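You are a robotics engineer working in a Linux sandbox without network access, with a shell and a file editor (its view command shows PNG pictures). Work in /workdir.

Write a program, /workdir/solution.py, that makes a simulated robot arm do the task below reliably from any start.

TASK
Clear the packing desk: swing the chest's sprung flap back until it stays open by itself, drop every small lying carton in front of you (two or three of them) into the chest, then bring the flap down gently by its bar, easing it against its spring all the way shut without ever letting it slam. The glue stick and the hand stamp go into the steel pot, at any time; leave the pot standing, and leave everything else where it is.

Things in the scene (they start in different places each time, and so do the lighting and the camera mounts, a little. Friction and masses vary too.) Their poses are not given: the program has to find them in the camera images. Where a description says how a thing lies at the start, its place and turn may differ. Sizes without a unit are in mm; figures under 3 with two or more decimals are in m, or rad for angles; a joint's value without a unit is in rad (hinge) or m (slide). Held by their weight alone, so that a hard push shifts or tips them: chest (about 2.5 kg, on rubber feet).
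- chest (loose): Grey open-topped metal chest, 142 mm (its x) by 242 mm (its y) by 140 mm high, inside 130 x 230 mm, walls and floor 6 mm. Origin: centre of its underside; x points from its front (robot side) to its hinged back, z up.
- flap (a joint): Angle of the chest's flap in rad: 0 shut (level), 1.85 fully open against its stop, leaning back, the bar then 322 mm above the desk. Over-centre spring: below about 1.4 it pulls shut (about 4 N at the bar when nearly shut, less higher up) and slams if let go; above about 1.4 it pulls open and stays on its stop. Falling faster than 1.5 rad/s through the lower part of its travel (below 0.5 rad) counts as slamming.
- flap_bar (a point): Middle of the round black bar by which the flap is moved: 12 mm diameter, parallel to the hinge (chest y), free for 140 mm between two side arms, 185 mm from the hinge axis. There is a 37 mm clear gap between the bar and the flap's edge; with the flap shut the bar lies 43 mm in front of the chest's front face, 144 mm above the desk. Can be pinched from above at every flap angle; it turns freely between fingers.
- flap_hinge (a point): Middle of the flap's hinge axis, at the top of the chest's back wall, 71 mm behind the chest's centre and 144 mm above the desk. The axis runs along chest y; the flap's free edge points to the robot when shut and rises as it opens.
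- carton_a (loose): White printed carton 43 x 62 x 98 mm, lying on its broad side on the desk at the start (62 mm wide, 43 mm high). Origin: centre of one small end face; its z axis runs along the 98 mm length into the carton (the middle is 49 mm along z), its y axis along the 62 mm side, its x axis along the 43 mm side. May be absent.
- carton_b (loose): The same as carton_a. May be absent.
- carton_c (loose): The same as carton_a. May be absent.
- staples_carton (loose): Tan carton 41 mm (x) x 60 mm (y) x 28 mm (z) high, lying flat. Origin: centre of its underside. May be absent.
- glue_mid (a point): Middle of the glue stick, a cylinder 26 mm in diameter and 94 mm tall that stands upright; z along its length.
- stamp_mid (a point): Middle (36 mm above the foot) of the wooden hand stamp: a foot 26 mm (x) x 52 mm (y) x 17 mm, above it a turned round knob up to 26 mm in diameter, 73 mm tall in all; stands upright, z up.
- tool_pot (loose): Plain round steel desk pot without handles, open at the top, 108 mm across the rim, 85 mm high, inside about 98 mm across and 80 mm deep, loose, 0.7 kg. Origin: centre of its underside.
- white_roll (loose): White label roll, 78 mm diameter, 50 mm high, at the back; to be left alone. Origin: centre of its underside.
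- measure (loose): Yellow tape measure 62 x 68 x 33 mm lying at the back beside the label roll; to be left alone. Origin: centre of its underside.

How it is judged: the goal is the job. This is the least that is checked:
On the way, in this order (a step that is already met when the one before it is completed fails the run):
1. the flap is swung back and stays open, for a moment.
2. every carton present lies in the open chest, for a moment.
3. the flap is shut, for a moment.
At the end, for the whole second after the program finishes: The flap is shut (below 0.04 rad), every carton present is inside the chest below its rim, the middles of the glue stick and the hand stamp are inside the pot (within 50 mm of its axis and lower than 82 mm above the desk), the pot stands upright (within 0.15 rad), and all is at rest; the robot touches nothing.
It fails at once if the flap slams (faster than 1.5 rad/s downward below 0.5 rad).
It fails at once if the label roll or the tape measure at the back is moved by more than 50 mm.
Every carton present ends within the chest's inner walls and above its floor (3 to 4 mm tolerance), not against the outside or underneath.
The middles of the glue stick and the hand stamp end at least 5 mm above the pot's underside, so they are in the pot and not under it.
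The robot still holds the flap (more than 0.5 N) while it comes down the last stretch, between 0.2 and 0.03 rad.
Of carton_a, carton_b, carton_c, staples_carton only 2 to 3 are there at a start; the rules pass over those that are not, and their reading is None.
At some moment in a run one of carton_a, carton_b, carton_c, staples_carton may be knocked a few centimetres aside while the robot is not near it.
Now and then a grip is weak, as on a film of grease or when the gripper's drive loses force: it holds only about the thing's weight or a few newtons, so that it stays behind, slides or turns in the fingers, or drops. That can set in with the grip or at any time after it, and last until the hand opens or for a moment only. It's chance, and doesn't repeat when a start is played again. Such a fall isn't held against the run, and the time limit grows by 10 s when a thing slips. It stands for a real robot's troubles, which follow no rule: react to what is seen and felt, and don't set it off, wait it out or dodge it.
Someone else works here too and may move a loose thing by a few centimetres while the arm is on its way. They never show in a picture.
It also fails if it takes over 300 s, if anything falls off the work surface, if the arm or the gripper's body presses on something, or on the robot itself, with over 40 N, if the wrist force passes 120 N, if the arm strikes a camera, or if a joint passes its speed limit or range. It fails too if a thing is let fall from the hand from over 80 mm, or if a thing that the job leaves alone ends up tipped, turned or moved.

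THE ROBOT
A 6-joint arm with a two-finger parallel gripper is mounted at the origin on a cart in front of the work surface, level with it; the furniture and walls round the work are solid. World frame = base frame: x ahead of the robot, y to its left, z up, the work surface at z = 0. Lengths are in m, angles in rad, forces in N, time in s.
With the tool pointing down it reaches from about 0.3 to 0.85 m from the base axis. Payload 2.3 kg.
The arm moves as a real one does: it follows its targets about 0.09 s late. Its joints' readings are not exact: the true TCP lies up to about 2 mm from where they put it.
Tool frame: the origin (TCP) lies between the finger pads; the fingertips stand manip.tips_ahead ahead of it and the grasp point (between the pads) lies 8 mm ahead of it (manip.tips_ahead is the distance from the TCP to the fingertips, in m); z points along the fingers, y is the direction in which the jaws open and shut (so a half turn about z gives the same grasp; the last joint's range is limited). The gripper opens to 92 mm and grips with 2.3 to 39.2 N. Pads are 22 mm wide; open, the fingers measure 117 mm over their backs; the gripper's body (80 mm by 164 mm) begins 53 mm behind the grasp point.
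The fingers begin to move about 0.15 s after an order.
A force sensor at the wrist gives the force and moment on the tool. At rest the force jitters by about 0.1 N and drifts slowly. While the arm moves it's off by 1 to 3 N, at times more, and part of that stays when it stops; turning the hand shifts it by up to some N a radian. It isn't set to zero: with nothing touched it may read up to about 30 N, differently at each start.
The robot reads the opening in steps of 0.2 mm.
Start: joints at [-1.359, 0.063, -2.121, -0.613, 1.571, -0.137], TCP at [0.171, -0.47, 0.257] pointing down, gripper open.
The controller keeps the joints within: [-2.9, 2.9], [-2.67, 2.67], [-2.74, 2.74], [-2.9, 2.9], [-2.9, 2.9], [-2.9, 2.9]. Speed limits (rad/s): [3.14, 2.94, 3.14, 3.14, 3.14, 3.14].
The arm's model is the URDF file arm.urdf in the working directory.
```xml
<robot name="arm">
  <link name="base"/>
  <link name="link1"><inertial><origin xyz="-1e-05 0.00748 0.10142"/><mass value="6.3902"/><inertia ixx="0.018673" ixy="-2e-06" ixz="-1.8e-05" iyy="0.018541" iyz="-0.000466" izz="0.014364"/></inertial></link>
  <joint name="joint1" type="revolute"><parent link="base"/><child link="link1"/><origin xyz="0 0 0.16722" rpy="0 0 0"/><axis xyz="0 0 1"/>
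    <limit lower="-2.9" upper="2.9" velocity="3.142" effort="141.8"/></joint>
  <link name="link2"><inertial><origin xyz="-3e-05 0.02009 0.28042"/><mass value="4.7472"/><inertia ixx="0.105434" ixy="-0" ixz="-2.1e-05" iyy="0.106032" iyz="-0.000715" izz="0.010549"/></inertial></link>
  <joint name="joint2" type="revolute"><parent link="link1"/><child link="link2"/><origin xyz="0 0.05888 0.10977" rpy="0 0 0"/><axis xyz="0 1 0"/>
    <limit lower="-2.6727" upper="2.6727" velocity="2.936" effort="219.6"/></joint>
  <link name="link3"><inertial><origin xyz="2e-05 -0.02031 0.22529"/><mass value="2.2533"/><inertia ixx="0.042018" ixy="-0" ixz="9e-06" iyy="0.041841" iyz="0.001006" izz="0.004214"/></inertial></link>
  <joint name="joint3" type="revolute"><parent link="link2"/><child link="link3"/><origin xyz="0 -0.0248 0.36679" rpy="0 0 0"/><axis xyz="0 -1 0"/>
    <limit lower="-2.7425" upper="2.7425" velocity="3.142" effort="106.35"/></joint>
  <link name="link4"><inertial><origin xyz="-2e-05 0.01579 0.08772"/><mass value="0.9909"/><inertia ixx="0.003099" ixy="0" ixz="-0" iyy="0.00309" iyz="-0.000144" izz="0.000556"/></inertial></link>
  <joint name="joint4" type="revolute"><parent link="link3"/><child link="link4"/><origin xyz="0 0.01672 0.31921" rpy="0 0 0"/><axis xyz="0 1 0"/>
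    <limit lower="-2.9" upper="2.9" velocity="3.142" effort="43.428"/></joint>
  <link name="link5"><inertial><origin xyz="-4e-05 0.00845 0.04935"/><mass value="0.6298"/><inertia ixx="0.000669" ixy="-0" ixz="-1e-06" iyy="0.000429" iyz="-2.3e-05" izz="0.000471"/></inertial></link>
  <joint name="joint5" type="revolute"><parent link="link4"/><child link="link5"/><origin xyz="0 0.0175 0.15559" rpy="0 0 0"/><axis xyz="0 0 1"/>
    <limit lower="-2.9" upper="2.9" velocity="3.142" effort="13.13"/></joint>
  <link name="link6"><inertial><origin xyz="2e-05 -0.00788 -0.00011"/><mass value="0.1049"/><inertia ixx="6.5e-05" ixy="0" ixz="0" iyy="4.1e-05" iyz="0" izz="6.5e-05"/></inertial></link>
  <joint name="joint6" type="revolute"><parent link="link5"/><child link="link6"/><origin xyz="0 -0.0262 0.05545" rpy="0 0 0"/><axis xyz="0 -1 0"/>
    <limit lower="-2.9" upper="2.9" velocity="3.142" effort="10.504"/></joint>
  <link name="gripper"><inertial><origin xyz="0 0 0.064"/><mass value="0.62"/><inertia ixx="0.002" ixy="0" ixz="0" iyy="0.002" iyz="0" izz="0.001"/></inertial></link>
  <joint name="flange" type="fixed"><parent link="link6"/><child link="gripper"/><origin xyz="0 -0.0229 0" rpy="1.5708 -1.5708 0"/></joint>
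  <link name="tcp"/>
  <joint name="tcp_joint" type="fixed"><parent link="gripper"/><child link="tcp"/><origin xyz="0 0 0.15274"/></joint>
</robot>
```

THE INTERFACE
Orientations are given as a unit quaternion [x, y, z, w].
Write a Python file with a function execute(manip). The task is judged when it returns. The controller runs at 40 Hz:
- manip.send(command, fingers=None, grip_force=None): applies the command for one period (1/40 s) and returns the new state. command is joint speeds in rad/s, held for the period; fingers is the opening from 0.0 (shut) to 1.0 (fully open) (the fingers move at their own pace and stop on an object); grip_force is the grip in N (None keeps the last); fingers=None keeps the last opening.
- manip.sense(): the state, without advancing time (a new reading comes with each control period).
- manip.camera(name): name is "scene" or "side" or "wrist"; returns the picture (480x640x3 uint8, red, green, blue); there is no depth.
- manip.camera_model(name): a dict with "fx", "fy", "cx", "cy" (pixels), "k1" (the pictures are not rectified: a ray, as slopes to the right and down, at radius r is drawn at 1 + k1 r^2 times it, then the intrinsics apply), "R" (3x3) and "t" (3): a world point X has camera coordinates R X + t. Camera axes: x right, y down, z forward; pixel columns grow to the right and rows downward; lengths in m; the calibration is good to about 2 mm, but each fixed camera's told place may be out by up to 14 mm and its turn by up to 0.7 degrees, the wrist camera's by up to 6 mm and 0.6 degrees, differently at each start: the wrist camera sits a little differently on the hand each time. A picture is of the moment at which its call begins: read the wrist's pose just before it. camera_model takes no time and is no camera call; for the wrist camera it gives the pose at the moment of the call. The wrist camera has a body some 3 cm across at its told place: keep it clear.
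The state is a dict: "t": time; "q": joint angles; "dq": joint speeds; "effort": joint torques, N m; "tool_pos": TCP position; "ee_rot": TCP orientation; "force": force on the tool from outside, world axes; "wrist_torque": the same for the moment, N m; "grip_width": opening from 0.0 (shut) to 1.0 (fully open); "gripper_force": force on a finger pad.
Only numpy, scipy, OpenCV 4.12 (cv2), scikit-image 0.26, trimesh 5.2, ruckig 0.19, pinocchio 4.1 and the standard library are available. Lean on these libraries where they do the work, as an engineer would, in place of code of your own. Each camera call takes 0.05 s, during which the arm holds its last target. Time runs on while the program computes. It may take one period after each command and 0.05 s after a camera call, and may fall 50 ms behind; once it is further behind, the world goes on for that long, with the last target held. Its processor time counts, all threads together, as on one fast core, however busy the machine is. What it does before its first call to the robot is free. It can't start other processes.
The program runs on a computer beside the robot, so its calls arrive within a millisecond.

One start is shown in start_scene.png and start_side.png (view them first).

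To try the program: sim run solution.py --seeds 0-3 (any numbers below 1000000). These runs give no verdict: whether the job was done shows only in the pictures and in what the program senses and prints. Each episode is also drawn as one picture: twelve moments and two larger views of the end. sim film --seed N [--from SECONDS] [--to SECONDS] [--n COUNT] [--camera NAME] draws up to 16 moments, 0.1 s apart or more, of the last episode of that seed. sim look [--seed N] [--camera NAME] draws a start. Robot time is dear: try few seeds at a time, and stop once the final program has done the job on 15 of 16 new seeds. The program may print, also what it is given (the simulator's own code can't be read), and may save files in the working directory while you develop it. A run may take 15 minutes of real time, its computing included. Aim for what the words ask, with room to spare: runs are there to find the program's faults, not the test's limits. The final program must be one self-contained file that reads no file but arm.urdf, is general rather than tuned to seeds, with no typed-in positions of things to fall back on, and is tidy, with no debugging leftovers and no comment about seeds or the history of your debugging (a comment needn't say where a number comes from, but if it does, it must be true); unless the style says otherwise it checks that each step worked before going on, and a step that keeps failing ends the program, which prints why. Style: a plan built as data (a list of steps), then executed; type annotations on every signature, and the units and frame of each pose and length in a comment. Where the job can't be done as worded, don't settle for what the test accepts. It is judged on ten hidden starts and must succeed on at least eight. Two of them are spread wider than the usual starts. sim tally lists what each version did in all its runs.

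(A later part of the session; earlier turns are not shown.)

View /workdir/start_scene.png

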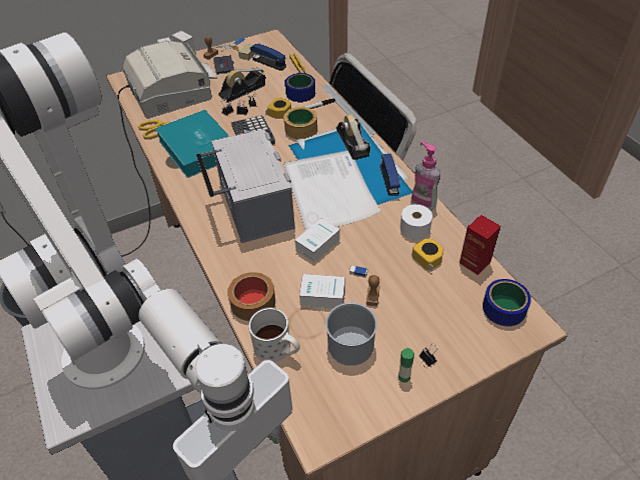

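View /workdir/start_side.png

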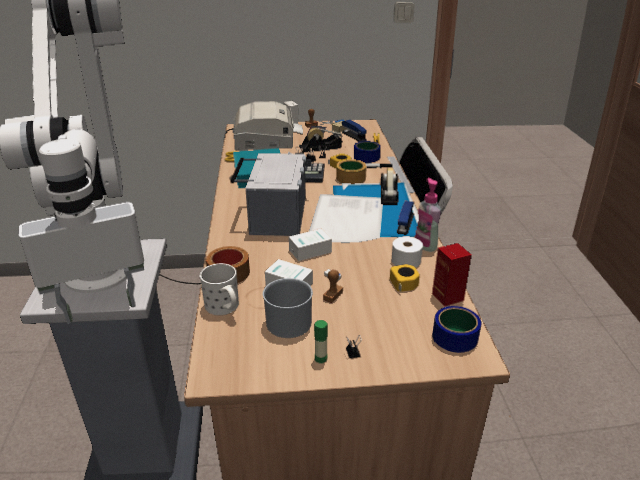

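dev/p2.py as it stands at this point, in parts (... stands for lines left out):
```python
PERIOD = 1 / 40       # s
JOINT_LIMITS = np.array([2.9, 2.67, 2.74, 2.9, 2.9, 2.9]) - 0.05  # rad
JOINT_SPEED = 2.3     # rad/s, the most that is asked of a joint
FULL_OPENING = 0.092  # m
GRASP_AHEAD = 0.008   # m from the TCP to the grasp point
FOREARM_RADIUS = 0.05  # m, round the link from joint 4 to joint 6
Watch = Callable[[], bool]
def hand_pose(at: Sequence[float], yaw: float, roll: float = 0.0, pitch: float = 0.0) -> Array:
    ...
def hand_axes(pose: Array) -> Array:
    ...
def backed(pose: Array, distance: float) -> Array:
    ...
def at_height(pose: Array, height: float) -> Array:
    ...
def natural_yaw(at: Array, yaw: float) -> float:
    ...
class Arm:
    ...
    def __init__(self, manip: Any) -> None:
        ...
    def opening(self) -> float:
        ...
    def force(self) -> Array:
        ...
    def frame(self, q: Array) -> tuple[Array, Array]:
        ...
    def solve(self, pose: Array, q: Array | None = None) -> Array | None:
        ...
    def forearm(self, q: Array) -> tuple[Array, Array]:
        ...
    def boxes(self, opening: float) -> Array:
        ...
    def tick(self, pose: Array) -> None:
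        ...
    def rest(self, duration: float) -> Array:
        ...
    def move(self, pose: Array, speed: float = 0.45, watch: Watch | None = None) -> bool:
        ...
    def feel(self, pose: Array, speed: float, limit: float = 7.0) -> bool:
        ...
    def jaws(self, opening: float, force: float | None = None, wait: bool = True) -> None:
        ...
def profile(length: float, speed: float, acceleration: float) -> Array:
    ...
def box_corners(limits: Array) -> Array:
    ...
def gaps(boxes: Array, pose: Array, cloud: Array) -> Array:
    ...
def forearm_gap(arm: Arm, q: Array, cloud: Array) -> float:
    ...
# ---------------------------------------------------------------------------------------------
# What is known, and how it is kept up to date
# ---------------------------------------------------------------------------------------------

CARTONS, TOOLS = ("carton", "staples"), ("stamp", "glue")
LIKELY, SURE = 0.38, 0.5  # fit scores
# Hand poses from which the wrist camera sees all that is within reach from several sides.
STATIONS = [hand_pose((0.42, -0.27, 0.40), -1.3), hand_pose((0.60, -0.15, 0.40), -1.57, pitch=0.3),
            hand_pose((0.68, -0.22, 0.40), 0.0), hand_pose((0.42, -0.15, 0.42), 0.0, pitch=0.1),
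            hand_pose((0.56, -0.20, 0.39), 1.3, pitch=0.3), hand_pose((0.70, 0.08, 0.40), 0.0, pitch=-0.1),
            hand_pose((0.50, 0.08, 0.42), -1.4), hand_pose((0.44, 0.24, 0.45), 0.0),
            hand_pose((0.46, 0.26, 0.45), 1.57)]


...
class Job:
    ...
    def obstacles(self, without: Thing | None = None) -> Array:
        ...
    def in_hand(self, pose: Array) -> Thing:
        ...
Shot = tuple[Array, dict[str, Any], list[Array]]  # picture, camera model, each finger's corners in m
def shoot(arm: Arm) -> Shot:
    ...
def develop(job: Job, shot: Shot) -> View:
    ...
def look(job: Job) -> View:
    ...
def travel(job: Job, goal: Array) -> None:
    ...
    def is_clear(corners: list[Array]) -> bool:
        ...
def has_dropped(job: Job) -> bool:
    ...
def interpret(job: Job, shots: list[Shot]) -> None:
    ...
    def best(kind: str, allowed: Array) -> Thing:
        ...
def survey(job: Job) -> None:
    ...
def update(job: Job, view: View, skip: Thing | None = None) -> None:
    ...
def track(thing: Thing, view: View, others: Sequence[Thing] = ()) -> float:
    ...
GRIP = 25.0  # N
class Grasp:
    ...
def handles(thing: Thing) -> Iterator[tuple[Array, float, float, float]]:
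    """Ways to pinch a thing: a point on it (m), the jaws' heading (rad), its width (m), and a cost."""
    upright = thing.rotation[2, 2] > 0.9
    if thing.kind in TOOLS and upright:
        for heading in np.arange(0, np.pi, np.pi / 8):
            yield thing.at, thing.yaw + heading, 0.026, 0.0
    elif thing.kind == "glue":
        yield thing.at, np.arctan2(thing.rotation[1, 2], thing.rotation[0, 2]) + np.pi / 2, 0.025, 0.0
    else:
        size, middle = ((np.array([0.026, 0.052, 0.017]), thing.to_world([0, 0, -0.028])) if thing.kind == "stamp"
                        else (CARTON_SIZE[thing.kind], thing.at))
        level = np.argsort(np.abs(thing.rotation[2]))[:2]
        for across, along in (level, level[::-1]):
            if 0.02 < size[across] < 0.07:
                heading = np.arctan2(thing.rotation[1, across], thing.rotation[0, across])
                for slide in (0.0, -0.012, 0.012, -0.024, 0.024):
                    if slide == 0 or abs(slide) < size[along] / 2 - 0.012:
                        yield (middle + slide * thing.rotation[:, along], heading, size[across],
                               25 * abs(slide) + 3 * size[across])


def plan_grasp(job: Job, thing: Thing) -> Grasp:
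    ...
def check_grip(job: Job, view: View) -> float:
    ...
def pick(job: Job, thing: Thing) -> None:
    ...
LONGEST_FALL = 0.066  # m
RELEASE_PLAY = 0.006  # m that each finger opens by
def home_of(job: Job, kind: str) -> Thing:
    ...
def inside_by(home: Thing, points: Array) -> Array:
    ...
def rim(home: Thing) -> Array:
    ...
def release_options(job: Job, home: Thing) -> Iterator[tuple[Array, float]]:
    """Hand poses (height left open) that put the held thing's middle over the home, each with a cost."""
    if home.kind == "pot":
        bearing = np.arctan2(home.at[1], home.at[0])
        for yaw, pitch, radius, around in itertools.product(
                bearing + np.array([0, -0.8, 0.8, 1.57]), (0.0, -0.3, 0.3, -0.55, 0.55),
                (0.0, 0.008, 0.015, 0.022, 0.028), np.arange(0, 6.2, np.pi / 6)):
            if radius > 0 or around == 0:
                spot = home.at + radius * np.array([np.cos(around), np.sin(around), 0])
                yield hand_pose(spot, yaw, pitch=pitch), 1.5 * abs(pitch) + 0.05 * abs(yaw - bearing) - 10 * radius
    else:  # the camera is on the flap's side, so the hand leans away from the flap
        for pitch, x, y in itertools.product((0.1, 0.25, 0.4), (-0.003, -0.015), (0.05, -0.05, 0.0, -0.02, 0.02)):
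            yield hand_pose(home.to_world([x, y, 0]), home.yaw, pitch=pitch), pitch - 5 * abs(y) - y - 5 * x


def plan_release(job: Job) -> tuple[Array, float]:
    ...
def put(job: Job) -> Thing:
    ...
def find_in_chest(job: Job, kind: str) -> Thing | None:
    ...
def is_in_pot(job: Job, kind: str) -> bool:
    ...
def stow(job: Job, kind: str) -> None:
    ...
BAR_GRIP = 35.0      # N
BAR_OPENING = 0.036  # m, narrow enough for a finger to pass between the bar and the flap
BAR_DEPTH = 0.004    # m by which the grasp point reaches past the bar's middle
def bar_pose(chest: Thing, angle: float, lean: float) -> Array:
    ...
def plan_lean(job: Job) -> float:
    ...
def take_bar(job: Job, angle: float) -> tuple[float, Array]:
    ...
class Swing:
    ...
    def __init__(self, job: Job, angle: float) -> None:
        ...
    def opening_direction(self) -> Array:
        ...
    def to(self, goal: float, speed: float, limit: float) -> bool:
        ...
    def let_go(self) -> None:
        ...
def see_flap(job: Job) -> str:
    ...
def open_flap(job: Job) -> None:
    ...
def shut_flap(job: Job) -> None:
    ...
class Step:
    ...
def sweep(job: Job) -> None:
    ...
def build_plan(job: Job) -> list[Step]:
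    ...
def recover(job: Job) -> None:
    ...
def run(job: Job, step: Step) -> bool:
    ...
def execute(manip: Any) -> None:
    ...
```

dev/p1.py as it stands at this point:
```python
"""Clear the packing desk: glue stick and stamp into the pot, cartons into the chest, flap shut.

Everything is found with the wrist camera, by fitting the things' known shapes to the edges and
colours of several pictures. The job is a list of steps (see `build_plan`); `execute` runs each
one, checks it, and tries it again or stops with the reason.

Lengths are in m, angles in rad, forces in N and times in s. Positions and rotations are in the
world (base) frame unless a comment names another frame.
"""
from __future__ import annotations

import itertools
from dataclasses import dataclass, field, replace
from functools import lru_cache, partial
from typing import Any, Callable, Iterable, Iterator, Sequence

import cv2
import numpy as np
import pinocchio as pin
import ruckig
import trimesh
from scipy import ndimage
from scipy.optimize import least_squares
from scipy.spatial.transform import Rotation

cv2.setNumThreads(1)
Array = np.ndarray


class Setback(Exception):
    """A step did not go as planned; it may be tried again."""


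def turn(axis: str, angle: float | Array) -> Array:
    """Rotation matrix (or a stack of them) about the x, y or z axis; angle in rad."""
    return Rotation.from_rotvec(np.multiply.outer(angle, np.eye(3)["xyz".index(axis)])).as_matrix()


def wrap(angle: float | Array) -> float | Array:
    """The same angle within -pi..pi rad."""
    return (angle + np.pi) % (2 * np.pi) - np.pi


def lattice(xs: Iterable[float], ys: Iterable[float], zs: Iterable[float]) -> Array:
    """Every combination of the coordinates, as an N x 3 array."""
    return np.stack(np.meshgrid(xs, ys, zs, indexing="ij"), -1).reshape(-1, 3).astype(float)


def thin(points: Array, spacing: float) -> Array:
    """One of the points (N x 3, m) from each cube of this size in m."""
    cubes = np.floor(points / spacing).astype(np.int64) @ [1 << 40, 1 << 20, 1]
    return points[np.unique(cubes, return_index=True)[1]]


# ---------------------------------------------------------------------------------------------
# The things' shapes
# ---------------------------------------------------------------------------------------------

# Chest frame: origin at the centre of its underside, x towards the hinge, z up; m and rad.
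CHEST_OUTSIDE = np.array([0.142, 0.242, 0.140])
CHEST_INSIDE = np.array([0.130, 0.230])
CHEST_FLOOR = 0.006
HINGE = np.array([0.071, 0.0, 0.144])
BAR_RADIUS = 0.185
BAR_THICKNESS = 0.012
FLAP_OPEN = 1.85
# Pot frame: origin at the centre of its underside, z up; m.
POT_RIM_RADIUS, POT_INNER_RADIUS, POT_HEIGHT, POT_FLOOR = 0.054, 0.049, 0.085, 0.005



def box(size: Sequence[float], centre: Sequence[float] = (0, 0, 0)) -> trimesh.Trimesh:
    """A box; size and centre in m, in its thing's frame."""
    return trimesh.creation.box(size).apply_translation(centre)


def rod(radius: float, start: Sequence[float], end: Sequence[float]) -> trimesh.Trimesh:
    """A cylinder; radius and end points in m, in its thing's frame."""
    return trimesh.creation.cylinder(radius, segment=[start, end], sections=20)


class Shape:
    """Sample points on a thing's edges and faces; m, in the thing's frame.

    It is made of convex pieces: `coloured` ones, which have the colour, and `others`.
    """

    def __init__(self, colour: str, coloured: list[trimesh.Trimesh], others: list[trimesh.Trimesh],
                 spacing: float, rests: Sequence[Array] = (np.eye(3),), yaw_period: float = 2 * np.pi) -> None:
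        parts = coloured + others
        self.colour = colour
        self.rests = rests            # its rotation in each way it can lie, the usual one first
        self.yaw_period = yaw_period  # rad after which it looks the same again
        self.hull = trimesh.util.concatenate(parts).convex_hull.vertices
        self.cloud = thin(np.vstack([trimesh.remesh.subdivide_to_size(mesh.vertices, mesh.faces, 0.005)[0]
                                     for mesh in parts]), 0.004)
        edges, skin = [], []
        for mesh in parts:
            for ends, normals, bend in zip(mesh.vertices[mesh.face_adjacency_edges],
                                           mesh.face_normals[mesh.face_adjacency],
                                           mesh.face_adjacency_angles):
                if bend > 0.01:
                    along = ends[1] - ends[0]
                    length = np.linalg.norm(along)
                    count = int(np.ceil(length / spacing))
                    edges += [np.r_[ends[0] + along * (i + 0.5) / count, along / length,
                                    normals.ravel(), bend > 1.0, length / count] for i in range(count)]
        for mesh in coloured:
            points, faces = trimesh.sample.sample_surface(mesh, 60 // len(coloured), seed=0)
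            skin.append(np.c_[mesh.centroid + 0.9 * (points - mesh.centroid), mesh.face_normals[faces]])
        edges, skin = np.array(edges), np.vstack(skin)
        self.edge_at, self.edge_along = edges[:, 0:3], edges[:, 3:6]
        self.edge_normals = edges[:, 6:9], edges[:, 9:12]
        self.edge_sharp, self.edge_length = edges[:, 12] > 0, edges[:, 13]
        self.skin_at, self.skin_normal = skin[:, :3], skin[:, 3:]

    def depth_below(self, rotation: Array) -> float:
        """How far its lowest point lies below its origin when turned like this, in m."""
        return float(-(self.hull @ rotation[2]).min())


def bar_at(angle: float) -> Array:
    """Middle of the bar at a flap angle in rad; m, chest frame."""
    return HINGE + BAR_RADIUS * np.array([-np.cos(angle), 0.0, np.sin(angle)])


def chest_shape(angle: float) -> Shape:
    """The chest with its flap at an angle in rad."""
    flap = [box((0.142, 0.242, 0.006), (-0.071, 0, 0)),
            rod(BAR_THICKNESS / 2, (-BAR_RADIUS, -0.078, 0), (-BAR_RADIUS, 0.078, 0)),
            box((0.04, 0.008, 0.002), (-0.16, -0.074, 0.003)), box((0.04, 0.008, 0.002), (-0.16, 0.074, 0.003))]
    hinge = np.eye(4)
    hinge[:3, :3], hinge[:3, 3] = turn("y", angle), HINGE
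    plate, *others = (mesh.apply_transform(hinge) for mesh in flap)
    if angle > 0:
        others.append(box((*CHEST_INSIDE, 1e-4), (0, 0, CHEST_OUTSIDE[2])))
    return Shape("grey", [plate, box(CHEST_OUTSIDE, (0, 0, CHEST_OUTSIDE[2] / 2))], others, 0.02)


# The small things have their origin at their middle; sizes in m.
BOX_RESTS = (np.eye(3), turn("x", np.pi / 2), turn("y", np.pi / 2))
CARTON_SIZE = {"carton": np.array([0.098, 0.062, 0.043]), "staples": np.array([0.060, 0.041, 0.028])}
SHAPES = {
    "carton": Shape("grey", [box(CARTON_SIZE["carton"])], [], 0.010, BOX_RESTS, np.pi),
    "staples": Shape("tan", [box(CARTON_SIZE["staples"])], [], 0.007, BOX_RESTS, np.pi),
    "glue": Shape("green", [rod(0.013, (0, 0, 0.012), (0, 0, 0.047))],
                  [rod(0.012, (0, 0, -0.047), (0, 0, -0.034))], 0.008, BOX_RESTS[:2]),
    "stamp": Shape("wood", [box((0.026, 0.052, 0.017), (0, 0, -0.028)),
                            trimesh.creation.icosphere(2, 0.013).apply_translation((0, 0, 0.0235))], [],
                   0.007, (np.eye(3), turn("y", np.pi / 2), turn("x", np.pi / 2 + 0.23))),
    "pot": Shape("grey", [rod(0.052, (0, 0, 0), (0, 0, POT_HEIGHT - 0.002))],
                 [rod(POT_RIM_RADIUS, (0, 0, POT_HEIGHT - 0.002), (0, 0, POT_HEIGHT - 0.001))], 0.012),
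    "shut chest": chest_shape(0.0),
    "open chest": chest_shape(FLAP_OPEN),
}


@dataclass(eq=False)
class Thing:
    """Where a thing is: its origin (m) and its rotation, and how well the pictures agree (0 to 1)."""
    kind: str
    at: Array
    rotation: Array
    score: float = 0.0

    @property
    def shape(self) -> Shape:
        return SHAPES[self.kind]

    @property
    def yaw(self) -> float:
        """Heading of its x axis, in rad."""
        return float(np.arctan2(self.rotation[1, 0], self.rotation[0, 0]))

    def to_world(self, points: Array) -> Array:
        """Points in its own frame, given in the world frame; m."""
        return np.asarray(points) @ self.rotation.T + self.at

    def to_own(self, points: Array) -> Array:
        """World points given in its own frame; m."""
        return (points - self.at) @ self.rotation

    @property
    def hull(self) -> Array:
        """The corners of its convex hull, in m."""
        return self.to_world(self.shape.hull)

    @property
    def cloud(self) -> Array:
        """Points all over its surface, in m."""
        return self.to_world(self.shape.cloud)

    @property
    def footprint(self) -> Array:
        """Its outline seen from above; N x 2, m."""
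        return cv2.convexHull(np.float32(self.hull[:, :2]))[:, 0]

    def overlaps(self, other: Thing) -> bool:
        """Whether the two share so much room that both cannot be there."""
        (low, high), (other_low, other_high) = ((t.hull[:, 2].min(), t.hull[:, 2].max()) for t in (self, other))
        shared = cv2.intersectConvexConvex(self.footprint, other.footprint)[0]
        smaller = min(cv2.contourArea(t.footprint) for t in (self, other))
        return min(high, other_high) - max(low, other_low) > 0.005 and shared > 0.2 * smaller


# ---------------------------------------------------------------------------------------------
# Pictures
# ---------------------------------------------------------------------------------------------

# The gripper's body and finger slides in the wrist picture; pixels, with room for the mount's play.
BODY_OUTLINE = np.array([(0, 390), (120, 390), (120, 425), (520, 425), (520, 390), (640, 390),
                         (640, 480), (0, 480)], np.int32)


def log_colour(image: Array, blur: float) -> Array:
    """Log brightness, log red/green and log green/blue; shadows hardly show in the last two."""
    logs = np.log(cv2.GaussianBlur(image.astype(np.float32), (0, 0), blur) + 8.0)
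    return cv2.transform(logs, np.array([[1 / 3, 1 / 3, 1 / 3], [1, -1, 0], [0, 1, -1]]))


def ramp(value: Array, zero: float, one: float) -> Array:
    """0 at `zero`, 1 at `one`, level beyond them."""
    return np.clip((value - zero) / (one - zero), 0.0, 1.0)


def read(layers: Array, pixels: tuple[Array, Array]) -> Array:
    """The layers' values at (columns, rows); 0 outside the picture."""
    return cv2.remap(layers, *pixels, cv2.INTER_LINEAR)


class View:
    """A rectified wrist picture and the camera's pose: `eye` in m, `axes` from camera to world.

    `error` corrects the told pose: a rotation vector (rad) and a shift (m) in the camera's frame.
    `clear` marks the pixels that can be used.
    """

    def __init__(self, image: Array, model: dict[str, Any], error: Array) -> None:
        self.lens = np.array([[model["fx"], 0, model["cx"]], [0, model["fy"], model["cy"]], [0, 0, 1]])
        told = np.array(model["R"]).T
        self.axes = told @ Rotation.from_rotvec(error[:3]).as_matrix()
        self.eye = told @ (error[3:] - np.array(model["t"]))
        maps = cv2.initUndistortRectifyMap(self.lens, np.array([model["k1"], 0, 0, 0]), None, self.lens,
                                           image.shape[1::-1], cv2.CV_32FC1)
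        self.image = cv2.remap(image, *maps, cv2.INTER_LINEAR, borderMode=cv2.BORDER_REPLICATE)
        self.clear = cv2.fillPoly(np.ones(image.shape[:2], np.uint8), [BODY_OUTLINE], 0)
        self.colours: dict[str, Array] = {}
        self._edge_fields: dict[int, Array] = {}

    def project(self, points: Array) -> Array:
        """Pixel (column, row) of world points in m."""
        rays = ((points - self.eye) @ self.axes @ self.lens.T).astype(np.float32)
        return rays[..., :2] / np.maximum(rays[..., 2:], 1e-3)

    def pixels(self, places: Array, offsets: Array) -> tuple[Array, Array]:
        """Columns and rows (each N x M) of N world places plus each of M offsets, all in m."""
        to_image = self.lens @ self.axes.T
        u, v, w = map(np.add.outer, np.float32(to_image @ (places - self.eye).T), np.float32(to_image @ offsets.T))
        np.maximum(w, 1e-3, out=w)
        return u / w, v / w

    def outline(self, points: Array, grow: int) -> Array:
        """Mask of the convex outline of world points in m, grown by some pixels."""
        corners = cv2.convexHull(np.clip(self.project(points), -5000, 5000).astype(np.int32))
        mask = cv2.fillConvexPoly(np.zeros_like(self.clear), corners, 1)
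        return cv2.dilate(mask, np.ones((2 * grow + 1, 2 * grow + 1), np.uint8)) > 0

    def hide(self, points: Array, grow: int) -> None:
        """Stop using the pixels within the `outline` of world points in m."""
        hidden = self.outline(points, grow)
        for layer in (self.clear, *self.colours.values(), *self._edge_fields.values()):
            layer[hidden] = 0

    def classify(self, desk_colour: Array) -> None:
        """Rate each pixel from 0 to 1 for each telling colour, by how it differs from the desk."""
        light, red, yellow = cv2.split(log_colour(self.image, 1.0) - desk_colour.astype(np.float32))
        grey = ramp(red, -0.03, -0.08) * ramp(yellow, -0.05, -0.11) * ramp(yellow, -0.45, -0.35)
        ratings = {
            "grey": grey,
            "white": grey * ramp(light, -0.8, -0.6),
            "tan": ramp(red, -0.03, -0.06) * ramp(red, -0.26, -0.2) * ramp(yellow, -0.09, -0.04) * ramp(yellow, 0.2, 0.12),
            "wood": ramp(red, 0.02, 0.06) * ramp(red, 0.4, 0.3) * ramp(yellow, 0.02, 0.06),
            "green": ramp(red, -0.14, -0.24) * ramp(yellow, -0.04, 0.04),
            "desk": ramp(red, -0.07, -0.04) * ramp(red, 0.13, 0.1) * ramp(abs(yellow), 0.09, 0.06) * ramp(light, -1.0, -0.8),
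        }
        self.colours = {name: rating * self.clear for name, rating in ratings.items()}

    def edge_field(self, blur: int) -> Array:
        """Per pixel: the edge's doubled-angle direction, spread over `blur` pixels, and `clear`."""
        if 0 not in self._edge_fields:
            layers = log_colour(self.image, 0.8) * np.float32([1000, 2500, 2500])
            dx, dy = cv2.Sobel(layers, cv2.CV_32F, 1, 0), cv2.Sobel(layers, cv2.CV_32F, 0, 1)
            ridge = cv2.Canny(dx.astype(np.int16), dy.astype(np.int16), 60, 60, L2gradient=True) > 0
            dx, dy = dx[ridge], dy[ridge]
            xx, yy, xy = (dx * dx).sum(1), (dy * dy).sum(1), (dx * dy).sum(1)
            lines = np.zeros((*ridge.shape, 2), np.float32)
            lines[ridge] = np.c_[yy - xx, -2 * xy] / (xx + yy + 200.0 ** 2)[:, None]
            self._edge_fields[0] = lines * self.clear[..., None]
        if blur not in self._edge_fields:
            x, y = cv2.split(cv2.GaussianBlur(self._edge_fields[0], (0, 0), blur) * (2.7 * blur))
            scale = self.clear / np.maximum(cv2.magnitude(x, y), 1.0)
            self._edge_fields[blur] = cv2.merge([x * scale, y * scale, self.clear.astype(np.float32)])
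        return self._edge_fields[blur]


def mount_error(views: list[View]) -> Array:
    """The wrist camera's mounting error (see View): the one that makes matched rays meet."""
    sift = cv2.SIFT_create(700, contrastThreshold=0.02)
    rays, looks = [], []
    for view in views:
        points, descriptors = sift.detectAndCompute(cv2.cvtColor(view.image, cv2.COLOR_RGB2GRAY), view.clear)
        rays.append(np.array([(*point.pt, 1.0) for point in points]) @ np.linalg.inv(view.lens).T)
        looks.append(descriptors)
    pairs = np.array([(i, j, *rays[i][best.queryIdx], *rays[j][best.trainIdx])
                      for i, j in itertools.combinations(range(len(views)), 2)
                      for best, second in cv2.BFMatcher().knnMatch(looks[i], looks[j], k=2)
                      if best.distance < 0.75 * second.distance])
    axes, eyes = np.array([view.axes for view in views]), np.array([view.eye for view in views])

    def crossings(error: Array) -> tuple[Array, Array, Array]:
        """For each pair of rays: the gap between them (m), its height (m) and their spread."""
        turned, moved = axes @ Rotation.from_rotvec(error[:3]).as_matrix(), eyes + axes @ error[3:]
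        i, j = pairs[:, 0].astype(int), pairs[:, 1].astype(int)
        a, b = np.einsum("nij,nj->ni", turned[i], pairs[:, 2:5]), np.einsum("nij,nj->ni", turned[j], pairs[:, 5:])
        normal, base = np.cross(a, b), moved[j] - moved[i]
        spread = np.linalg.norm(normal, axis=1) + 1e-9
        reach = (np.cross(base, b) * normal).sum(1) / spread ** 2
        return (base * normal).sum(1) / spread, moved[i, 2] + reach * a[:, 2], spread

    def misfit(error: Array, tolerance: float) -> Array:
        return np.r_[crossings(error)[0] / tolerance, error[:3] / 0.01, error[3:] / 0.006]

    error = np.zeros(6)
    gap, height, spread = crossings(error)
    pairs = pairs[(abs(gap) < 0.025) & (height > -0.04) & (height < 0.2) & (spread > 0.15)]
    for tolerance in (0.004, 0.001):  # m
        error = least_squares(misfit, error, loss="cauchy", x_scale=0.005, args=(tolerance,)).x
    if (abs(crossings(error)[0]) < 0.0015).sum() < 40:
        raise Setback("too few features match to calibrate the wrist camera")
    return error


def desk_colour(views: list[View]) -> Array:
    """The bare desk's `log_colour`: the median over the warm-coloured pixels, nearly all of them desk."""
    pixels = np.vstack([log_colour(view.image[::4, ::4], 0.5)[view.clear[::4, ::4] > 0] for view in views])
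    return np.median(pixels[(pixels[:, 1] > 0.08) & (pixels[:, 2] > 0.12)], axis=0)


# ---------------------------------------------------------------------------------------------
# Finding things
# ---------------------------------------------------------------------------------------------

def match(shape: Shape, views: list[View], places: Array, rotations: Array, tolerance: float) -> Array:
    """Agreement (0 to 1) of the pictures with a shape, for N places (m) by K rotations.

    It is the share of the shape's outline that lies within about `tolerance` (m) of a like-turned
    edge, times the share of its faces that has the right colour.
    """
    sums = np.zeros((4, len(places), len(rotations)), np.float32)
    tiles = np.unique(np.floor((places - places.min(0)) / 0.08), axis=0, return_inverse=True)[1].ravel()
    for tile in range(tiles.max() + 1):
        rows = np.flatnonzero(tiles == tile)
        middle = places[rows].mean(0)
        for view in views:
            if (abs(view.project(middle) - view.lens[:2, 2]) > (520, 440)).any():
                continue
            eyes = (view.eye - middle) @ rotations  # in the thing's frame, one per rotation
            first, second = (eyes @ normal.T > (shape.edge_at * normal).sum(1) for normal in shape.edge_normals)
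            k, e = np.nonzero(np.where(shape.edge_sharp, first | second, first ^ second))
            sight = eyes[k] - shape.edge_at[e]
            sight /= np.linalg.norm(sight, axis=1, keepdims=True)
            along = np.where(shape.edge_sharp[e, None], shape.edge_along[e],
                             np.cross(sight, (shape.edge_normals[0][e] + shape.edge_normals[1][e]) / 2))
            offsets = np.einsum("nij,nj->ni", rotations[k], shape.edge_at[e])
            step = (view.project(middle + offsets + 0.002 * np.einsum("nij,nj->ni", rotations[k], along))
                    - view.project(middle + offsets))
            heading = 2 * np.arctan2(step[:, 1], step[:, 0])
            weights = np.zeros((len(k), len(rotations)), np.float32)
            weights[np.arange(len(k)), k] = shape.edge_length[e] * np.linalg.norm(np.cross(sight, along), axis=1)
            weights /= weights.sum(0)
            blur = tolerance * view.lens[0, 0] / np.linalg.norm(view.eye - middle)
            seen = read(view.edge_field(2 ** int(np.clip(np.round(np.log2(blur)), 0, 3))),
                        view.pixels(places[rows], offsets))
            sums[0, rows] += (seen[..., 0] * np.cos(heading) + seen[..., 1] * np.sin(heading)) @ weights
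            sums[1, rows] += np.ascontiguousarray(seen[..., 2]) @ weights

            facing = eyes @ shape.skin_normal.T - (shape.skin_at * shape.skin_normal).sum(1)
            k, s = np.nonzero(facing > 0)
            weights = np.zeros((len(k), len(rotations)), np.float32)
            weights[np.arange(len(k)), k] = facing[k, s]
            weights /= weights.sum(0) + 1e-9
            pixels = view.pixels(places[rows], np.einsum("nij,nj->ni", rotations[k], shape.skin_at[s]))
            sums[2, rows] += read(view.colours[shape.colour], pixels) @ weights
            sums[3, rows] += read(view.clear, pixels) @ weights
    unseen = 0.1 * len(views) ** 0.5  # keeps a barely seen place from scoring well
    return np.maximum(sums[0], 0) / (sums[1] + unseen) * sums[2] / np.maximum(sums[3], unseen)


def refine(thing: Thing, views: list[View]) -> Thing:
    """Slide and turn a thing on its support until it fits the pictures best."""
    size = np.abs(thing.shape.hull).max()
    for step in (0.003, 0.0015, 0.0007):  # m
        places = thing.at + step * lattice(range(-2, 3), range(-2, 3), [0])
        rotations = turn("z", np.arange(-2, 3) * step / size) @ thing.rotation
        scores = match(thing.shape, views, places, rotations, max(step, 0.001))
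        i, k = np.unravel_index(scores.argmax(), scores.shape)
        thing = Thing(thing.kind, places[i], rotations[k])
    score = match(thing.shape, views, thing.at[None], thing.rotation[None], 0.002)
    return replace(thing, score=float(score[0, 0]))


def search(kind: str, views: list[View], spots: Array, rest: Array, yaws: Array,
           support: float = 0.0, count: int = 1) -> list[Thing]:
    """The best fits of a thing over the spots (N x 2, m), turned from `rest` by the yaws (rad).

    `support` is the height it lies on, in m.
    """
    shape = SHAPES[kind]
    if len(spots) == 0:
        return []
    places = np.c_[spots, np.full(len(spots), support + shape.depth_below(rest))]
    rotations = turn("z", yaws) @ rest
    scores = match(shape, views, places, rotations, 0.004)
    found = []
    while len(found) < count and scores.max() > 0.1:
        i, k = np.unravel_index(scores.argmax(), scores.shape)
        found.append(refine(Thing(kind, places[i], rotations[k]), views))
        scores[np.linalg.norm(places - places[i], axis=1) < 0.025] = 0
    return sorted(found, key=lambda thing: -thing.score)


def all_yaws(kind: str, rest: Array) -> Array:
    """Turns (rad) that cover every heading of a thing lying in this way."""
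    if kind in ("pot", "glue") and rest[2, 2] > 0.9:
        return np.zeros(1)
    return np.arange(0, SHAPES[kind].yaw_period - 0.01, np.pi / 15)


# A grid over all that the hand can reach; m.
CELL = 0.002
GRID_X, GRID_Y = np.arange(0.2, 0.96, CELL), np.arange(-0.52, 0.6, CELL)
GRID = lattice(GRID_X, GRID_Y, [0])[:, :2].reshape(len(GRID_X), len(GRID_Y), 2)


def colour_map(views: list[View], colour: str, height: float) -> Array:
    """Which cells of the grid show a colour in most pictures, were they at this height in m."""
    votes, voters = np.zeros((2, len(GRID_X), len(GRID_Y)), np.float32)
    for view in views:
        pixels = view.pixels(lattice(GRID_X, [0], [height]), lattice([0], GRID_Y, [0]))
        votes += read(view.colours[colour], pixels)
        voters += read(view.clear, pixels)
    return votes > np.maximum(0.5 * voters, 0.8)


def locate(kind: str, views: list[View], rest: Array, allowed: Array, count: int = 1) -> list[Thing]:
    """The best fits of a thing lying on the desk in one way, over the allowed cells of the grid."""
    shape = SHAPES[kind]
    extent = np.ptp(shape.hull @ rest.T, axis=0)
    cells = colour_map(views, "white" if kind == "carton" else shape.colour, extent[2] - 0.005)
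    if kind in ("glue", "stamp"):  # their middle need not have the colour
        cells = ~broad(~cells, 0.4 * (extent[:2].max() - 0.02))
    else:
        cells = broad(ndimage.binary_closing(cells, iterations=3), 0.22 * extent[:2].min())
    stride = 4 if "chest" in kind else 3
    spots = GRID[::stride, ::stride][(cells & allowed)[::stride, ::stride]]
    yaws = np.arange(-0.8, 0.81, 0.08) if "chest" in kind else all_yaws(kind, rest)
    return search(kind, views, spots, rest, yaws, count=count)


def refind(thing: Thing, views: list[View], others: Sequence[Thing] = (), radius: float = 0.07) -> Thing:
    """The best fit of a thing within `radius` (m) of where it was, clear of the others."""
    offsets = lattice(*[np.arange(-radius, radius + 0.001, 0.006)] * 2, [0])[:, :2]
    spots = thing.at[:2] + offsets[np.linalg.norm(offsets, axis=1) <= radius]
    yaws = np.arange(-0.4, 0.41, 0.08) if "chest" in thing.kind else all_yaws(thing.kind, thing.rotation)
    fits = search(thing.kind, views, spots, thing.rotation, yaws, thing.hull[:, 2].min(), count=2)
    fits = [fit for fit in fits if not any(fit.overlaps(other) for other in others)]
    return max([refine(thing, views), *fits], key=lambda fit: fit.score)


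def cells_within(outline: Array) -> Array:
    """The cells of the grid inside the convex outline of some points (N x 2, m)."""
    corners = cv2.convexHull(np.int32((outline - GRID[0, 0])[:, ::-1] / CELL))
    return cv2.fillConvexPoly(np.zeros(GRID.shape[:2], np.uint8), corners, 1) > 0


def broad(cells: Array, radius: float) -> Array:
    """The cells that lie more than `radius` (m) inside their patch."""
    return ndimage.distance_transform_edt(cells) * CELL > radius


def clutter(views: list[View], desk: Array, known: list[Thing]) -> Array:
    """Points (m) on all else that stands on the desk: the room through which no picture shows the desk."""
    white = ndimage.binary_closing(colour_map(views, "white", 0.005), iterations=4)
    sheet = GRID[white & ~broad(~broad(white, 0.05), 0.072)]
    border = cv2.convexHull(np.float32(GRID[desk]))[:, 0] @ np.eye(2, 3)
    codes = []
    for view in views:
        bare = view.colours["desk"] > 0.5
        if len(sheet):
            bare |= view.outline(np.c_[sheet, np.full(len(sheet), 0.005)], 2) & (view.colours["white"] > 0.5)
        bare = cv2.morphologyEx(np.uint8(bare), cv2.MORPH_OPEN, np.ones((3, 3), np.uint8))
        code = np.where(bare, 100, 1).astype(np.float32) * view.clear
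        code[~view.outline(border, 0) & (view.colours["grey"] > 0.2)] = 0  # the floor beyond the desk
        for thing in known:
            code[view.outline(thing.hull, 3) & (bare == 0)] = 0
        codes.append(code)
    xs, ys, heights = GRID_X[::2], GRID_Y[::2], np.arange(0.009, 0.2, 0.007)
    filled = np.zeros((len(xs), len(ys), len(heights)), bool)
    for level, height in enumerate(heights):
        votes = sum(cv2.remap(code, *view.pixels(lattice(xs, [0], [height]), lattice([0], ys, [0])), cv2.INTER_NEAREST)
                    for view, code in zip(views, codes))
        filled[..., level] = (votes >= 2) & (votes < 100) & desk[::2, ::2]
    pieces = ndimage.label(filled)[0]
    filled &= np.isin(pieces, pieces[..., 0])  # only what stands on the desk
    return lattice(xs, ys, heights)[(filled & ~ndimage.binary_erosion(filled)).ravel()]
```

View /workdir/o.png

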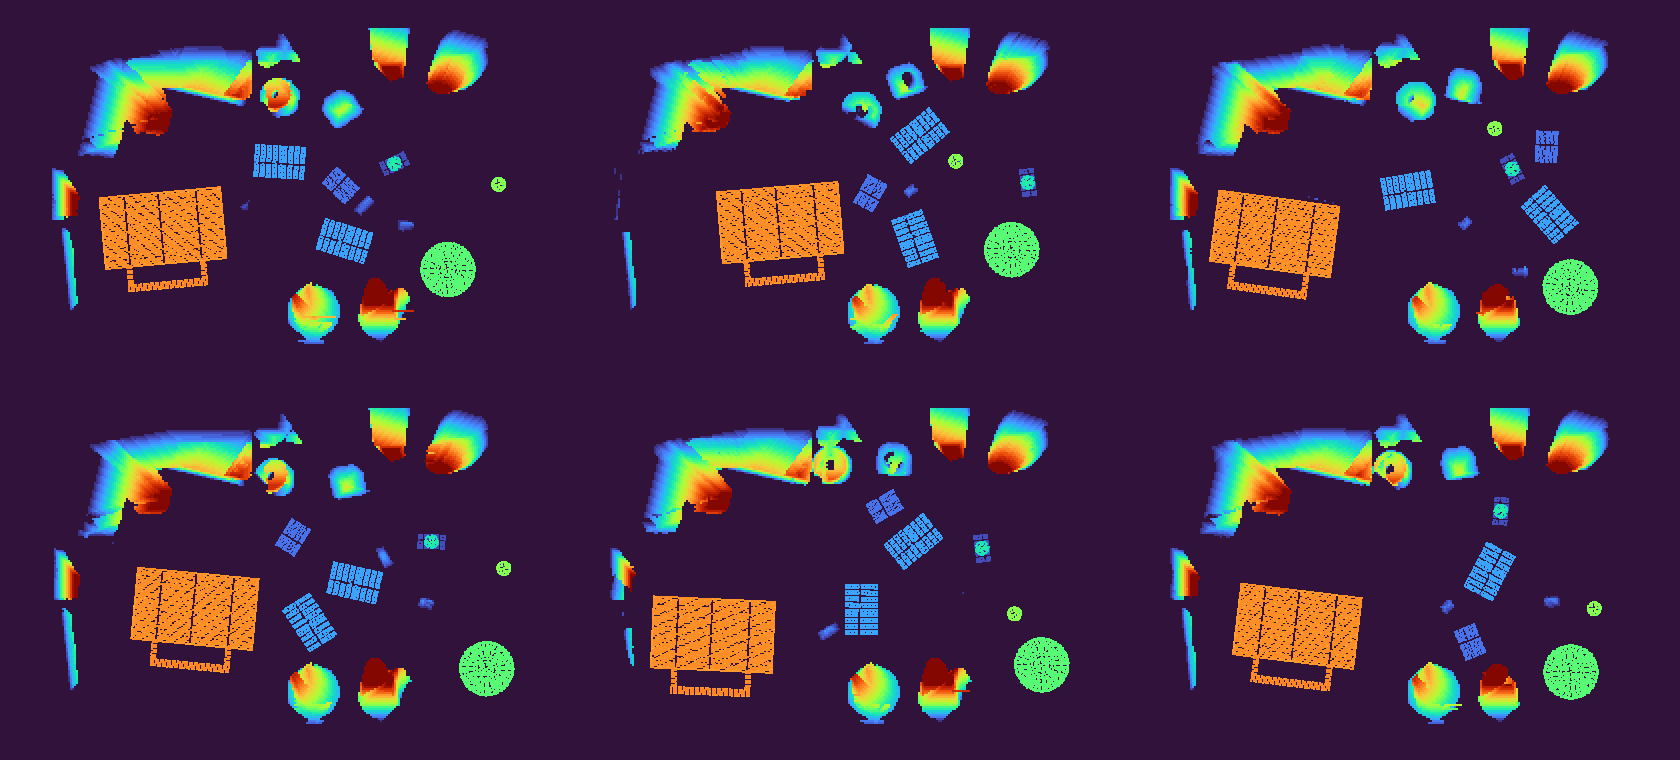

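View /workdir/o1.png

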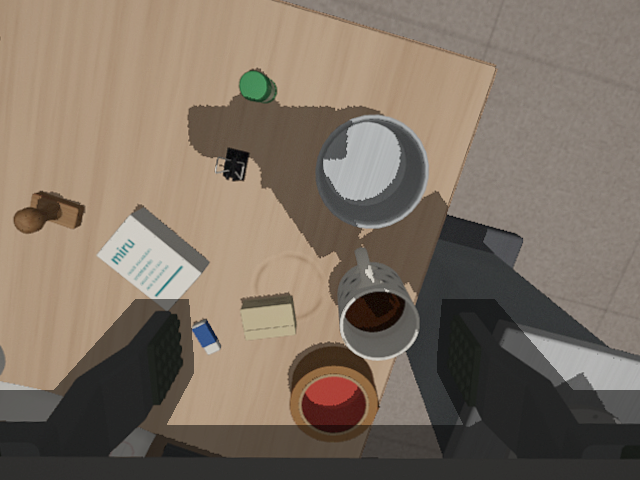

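```bash
cd /workdir; python3 - <<'E'
s=open('dev/p2.py').read()
a=s.index('STATIONS = [');b=s.index('@dataclass\nclass Job')
s=s[:a]+'''STATIONS = [hand_pose((0.24, -0.36, 0.40), 0.6, pitch=0.6), hand_pose((0.42, -0.27, 0.40), -1.3),
            hand_pose((0.42, -0.15, 0.42), 0.0, pitch=0.1), hand_pose((0.56, -0.20, 0.39), 1.3, pitch=0.3),
            hand_pose((0.75, -0.24, 0.37), -0.2), hand_pose((0.60, -0.15, 0.40), -1.57, pitch=0.3),
            hand_pose((0.77, 0.05, 0.37), 0.0), hand_pose((0.50, 0.08, 0.42), -1.4),
            hand_pose((0.46, 0.26, 0.45), 1.57), hand_pose((0.44, 0.24, 0.45), 0.0),
            hand_pose((0.28, 0.24, 0.42), -1.1, pitch=0.65)]


'''+s[b:]
s=s.replace('''            yield thing.at, thing.yaw + heading, 0.026, 0.0''','''            yield thing.at, thing.yaw + heading, 0.026, abs(np.cos(heading)) * (thing.kind == "stamp")''')
s=s.replace("(0.0, 0.008, 0.015, 0.022, 0.028), np.arange","(0.0, 0.01, 0.018, 0.024), np.arange")
s=s.replace("radius * np.array([np.cos(around), np.sin(around), 0])","turn(\"z\", yaw + around) @ [radius, 0, 0]").replace("- 10 * radius","- 40 * radius")
s=s.replace("(0.05, -0.05, 0.0, -0.02, 0.02)):","(0.048, -0.048, 0.0, -0.02, 0.02)):").replace("pitch - 5 * abs(y) - y - 5 * x","pitch - spread * abs(y) - y - 5 * x")
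s=s.replace("        for pitch, x, y in itertools","        spread = 15 if job.held.kind == \"carton\" else 0  # the big ones go to the ends, to leave room\n        for pitch, x, y in itertools")
open('dev/p2.py','w').write(s)
s=open('dev/p1.py').read()
s=s.replace('''    """The bare desk's `log_colour`: the median over the warm-coloured pixels, nearly all of them desk."""''','''    """The bare desk's `log_colour`, and how much less its log brightness can be in shadow."""''')
s=s.replace('''    return np.median(pixels[(pixels[:, 1] > 0.08) & (pixels[:, 2] > 0.12)], axis=0)''','''    colour = np.median(pixels[(pixels[:, 1] > 0.08) & (pixels[:, 2] > 0.12)], axis=0)  # warm ones are mostly desk
    alike = (abs(pixels[:, 1] - colour[1] - 0.02) < 0.06) & (abs(pixels[:, 2] - colour[2]) < 0.04)
    return np.r_[colour, np.percentile(pixels[alike, 0], 1.5) - colour[0]]''')
s=s.replace("- desk_colour.astype(np.float32))","- np.float32(desk_colour[:3]))\n        shade = float(desk_colour[3])")
s=s.replace("ramp(light, -1.0, -0.8)","ramp(light, shade - 0.1, shade)")
open('dev/p1.py','w').write(s)
E
cat > dev/go.sh <<'E'
cd /workdir; cat dev/p1.py dev/p2.py dev/dbg.py > dev/full.py
for s in "$@"; do sim run dev/full.py --seeds $s > data/out_$s.txt; k=$(grep -o 'saved [0-9]*' data/out_$s.txt | cut -d' ' -f2); [ -n "$k" ] && mv data/run_$k.pkl data/r$s.pkl; cat data/out_$s.txt; done
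E
cat > dev/views.py <<'E'
import sys,pickle
exec(open('dev/p1.py').read())
D=pickle.load(open(f'data/r{sys.argv[1]}.pkl','rb')); ims=[]
for txt,d,things in D['views']:
    if len(sys.argv)>2 and not any(k in txt for k in sys.argv[2:]): continue
    v=View.__new__(View); v.__dict__.update(d); im=np.uint8(v.image[...,::-1]*(.6+.4*v.clear[...,None]))
    for c,(k,at,R) in zip([(0,0,255),(0,255,0),(255,0,0)]*3,things):
        t=Thing(k,at,R); s=t.shape; eye=(v.eye-t.at)@t.rotation
        a,b=(n@eye>(s.edge_at*n).sum(1) for n in s.edge_normals)
        for p in v.project(t.to_world(s.edge_at[np.where(s.edge_sharp,a|b,a^b)])):
            if abs(p).max()<2000: cv2.circle(im,(int(round(p[0])),int(round(p[1]))),2,c,-1)
    cv2.putText(im,txt,(4,470),0,.65,(0,255,255),2); ims.append(im)
n=3 if len(ims)<=9 else 4 if len(ims)<=20 else 6
ims+=[0*ims[0]]*(-len(ims)%n)
o=np.vstack([np.hstack(ims[i:i+n]) for i in range(0,len(ims),n)]); cv2.imwrite('o.png',cv2.resize(o,None,fx=3/n,fy=3/n,interpolation=cv2.INTER_AREA))
E
bash dev/go.sh 8
```

```text
seed 8: ran (61.56 s, 7.58 s of it while the program computed)
  peaks (forces smoothed over 0.04 s; joint_speed as a share of its limit): {'wrist_N': 4.34, 'joint_speed': 0.65}; upsets: ['staples_carton knocked at 17.2 s', 'carton_a was moved 16 mm at 33.4 s']
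  printed:
       survey 9.4s [('shut chest', [0.502, 0.272, 0.0], 0.09, 0.65), ('pot', [0.421, -0.299, 0.0], -0.04, 0.82), ('carton', [0.476, -0.091, 0.022], 1.27, 0.86), ('glue', [0.589, -0.399, 0.047], 0.08, 0.74), ('stamp', [0.631, -0.191, 0.037], -2.68, 0.64), ('carton', [0.634, 0.039, 0.022], 1.51, 0.61), ('staples', [0.587, -0.083, 0.014], 0.81, 0.41)]
     20.6 s  survey the desk: done
       [31.8] track stamp 0.678 0.7
       [32.8] track stamp 0.656 0.283
       [35.0] grip 0.612 0.624 [-0.001  0.     0.003]
       [37.7] grip 0.563 0.592 [ 0.002  0.    -0.003]
       [37.7] track pot 0.956 8.788
       [42.7] track pot 0.733 7.12
       [42.7] inpot 0.118
     42.7 s  put the stamp into the pot: done
       [44.4] track glue 0.745 1.308
       [45.4] track glue 0.746 1.809
       [47.6] grip 0.563 0.657 [-0.003 -0.     0.01 ]
       [50.1] grip 0.619 0.641 [-0.003  0.     0.007]
       [50.1] track pot 0.783 3.334
       [54.5] track pot 0.796 5.655
       [54.5] inpot 0.091
     54.5 s  put the glue into the pot: done
       [57.2] track shut chest 0.613 2.154
     58.4 s  swing the flap open, try 1: the hand cannot reach [ 0.368  0.249  0.195  1.658 -0.583  0.   ]
     59.0 s  swing the flap open, try 2: the hand cannot reach [ 0.369  0.248  0.198  1.658 -0.558  0.   ]
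     59.7 s  swing the flap open, try 3: the hand cannot reach [ 0.369  0.248  0.198  1.658 -0.558  0.   ]
     60.3 s  swing the flap open, try 4: the hand cannot reach [ 0.369  0.248  0.198  1.658 -0.558  0.   ]
    Stopped: could not swing the flap open in 4 tries.
    saved 15848
seed 8 drawn, picture: /workdir/pics/film_9_8.png
1 run
```

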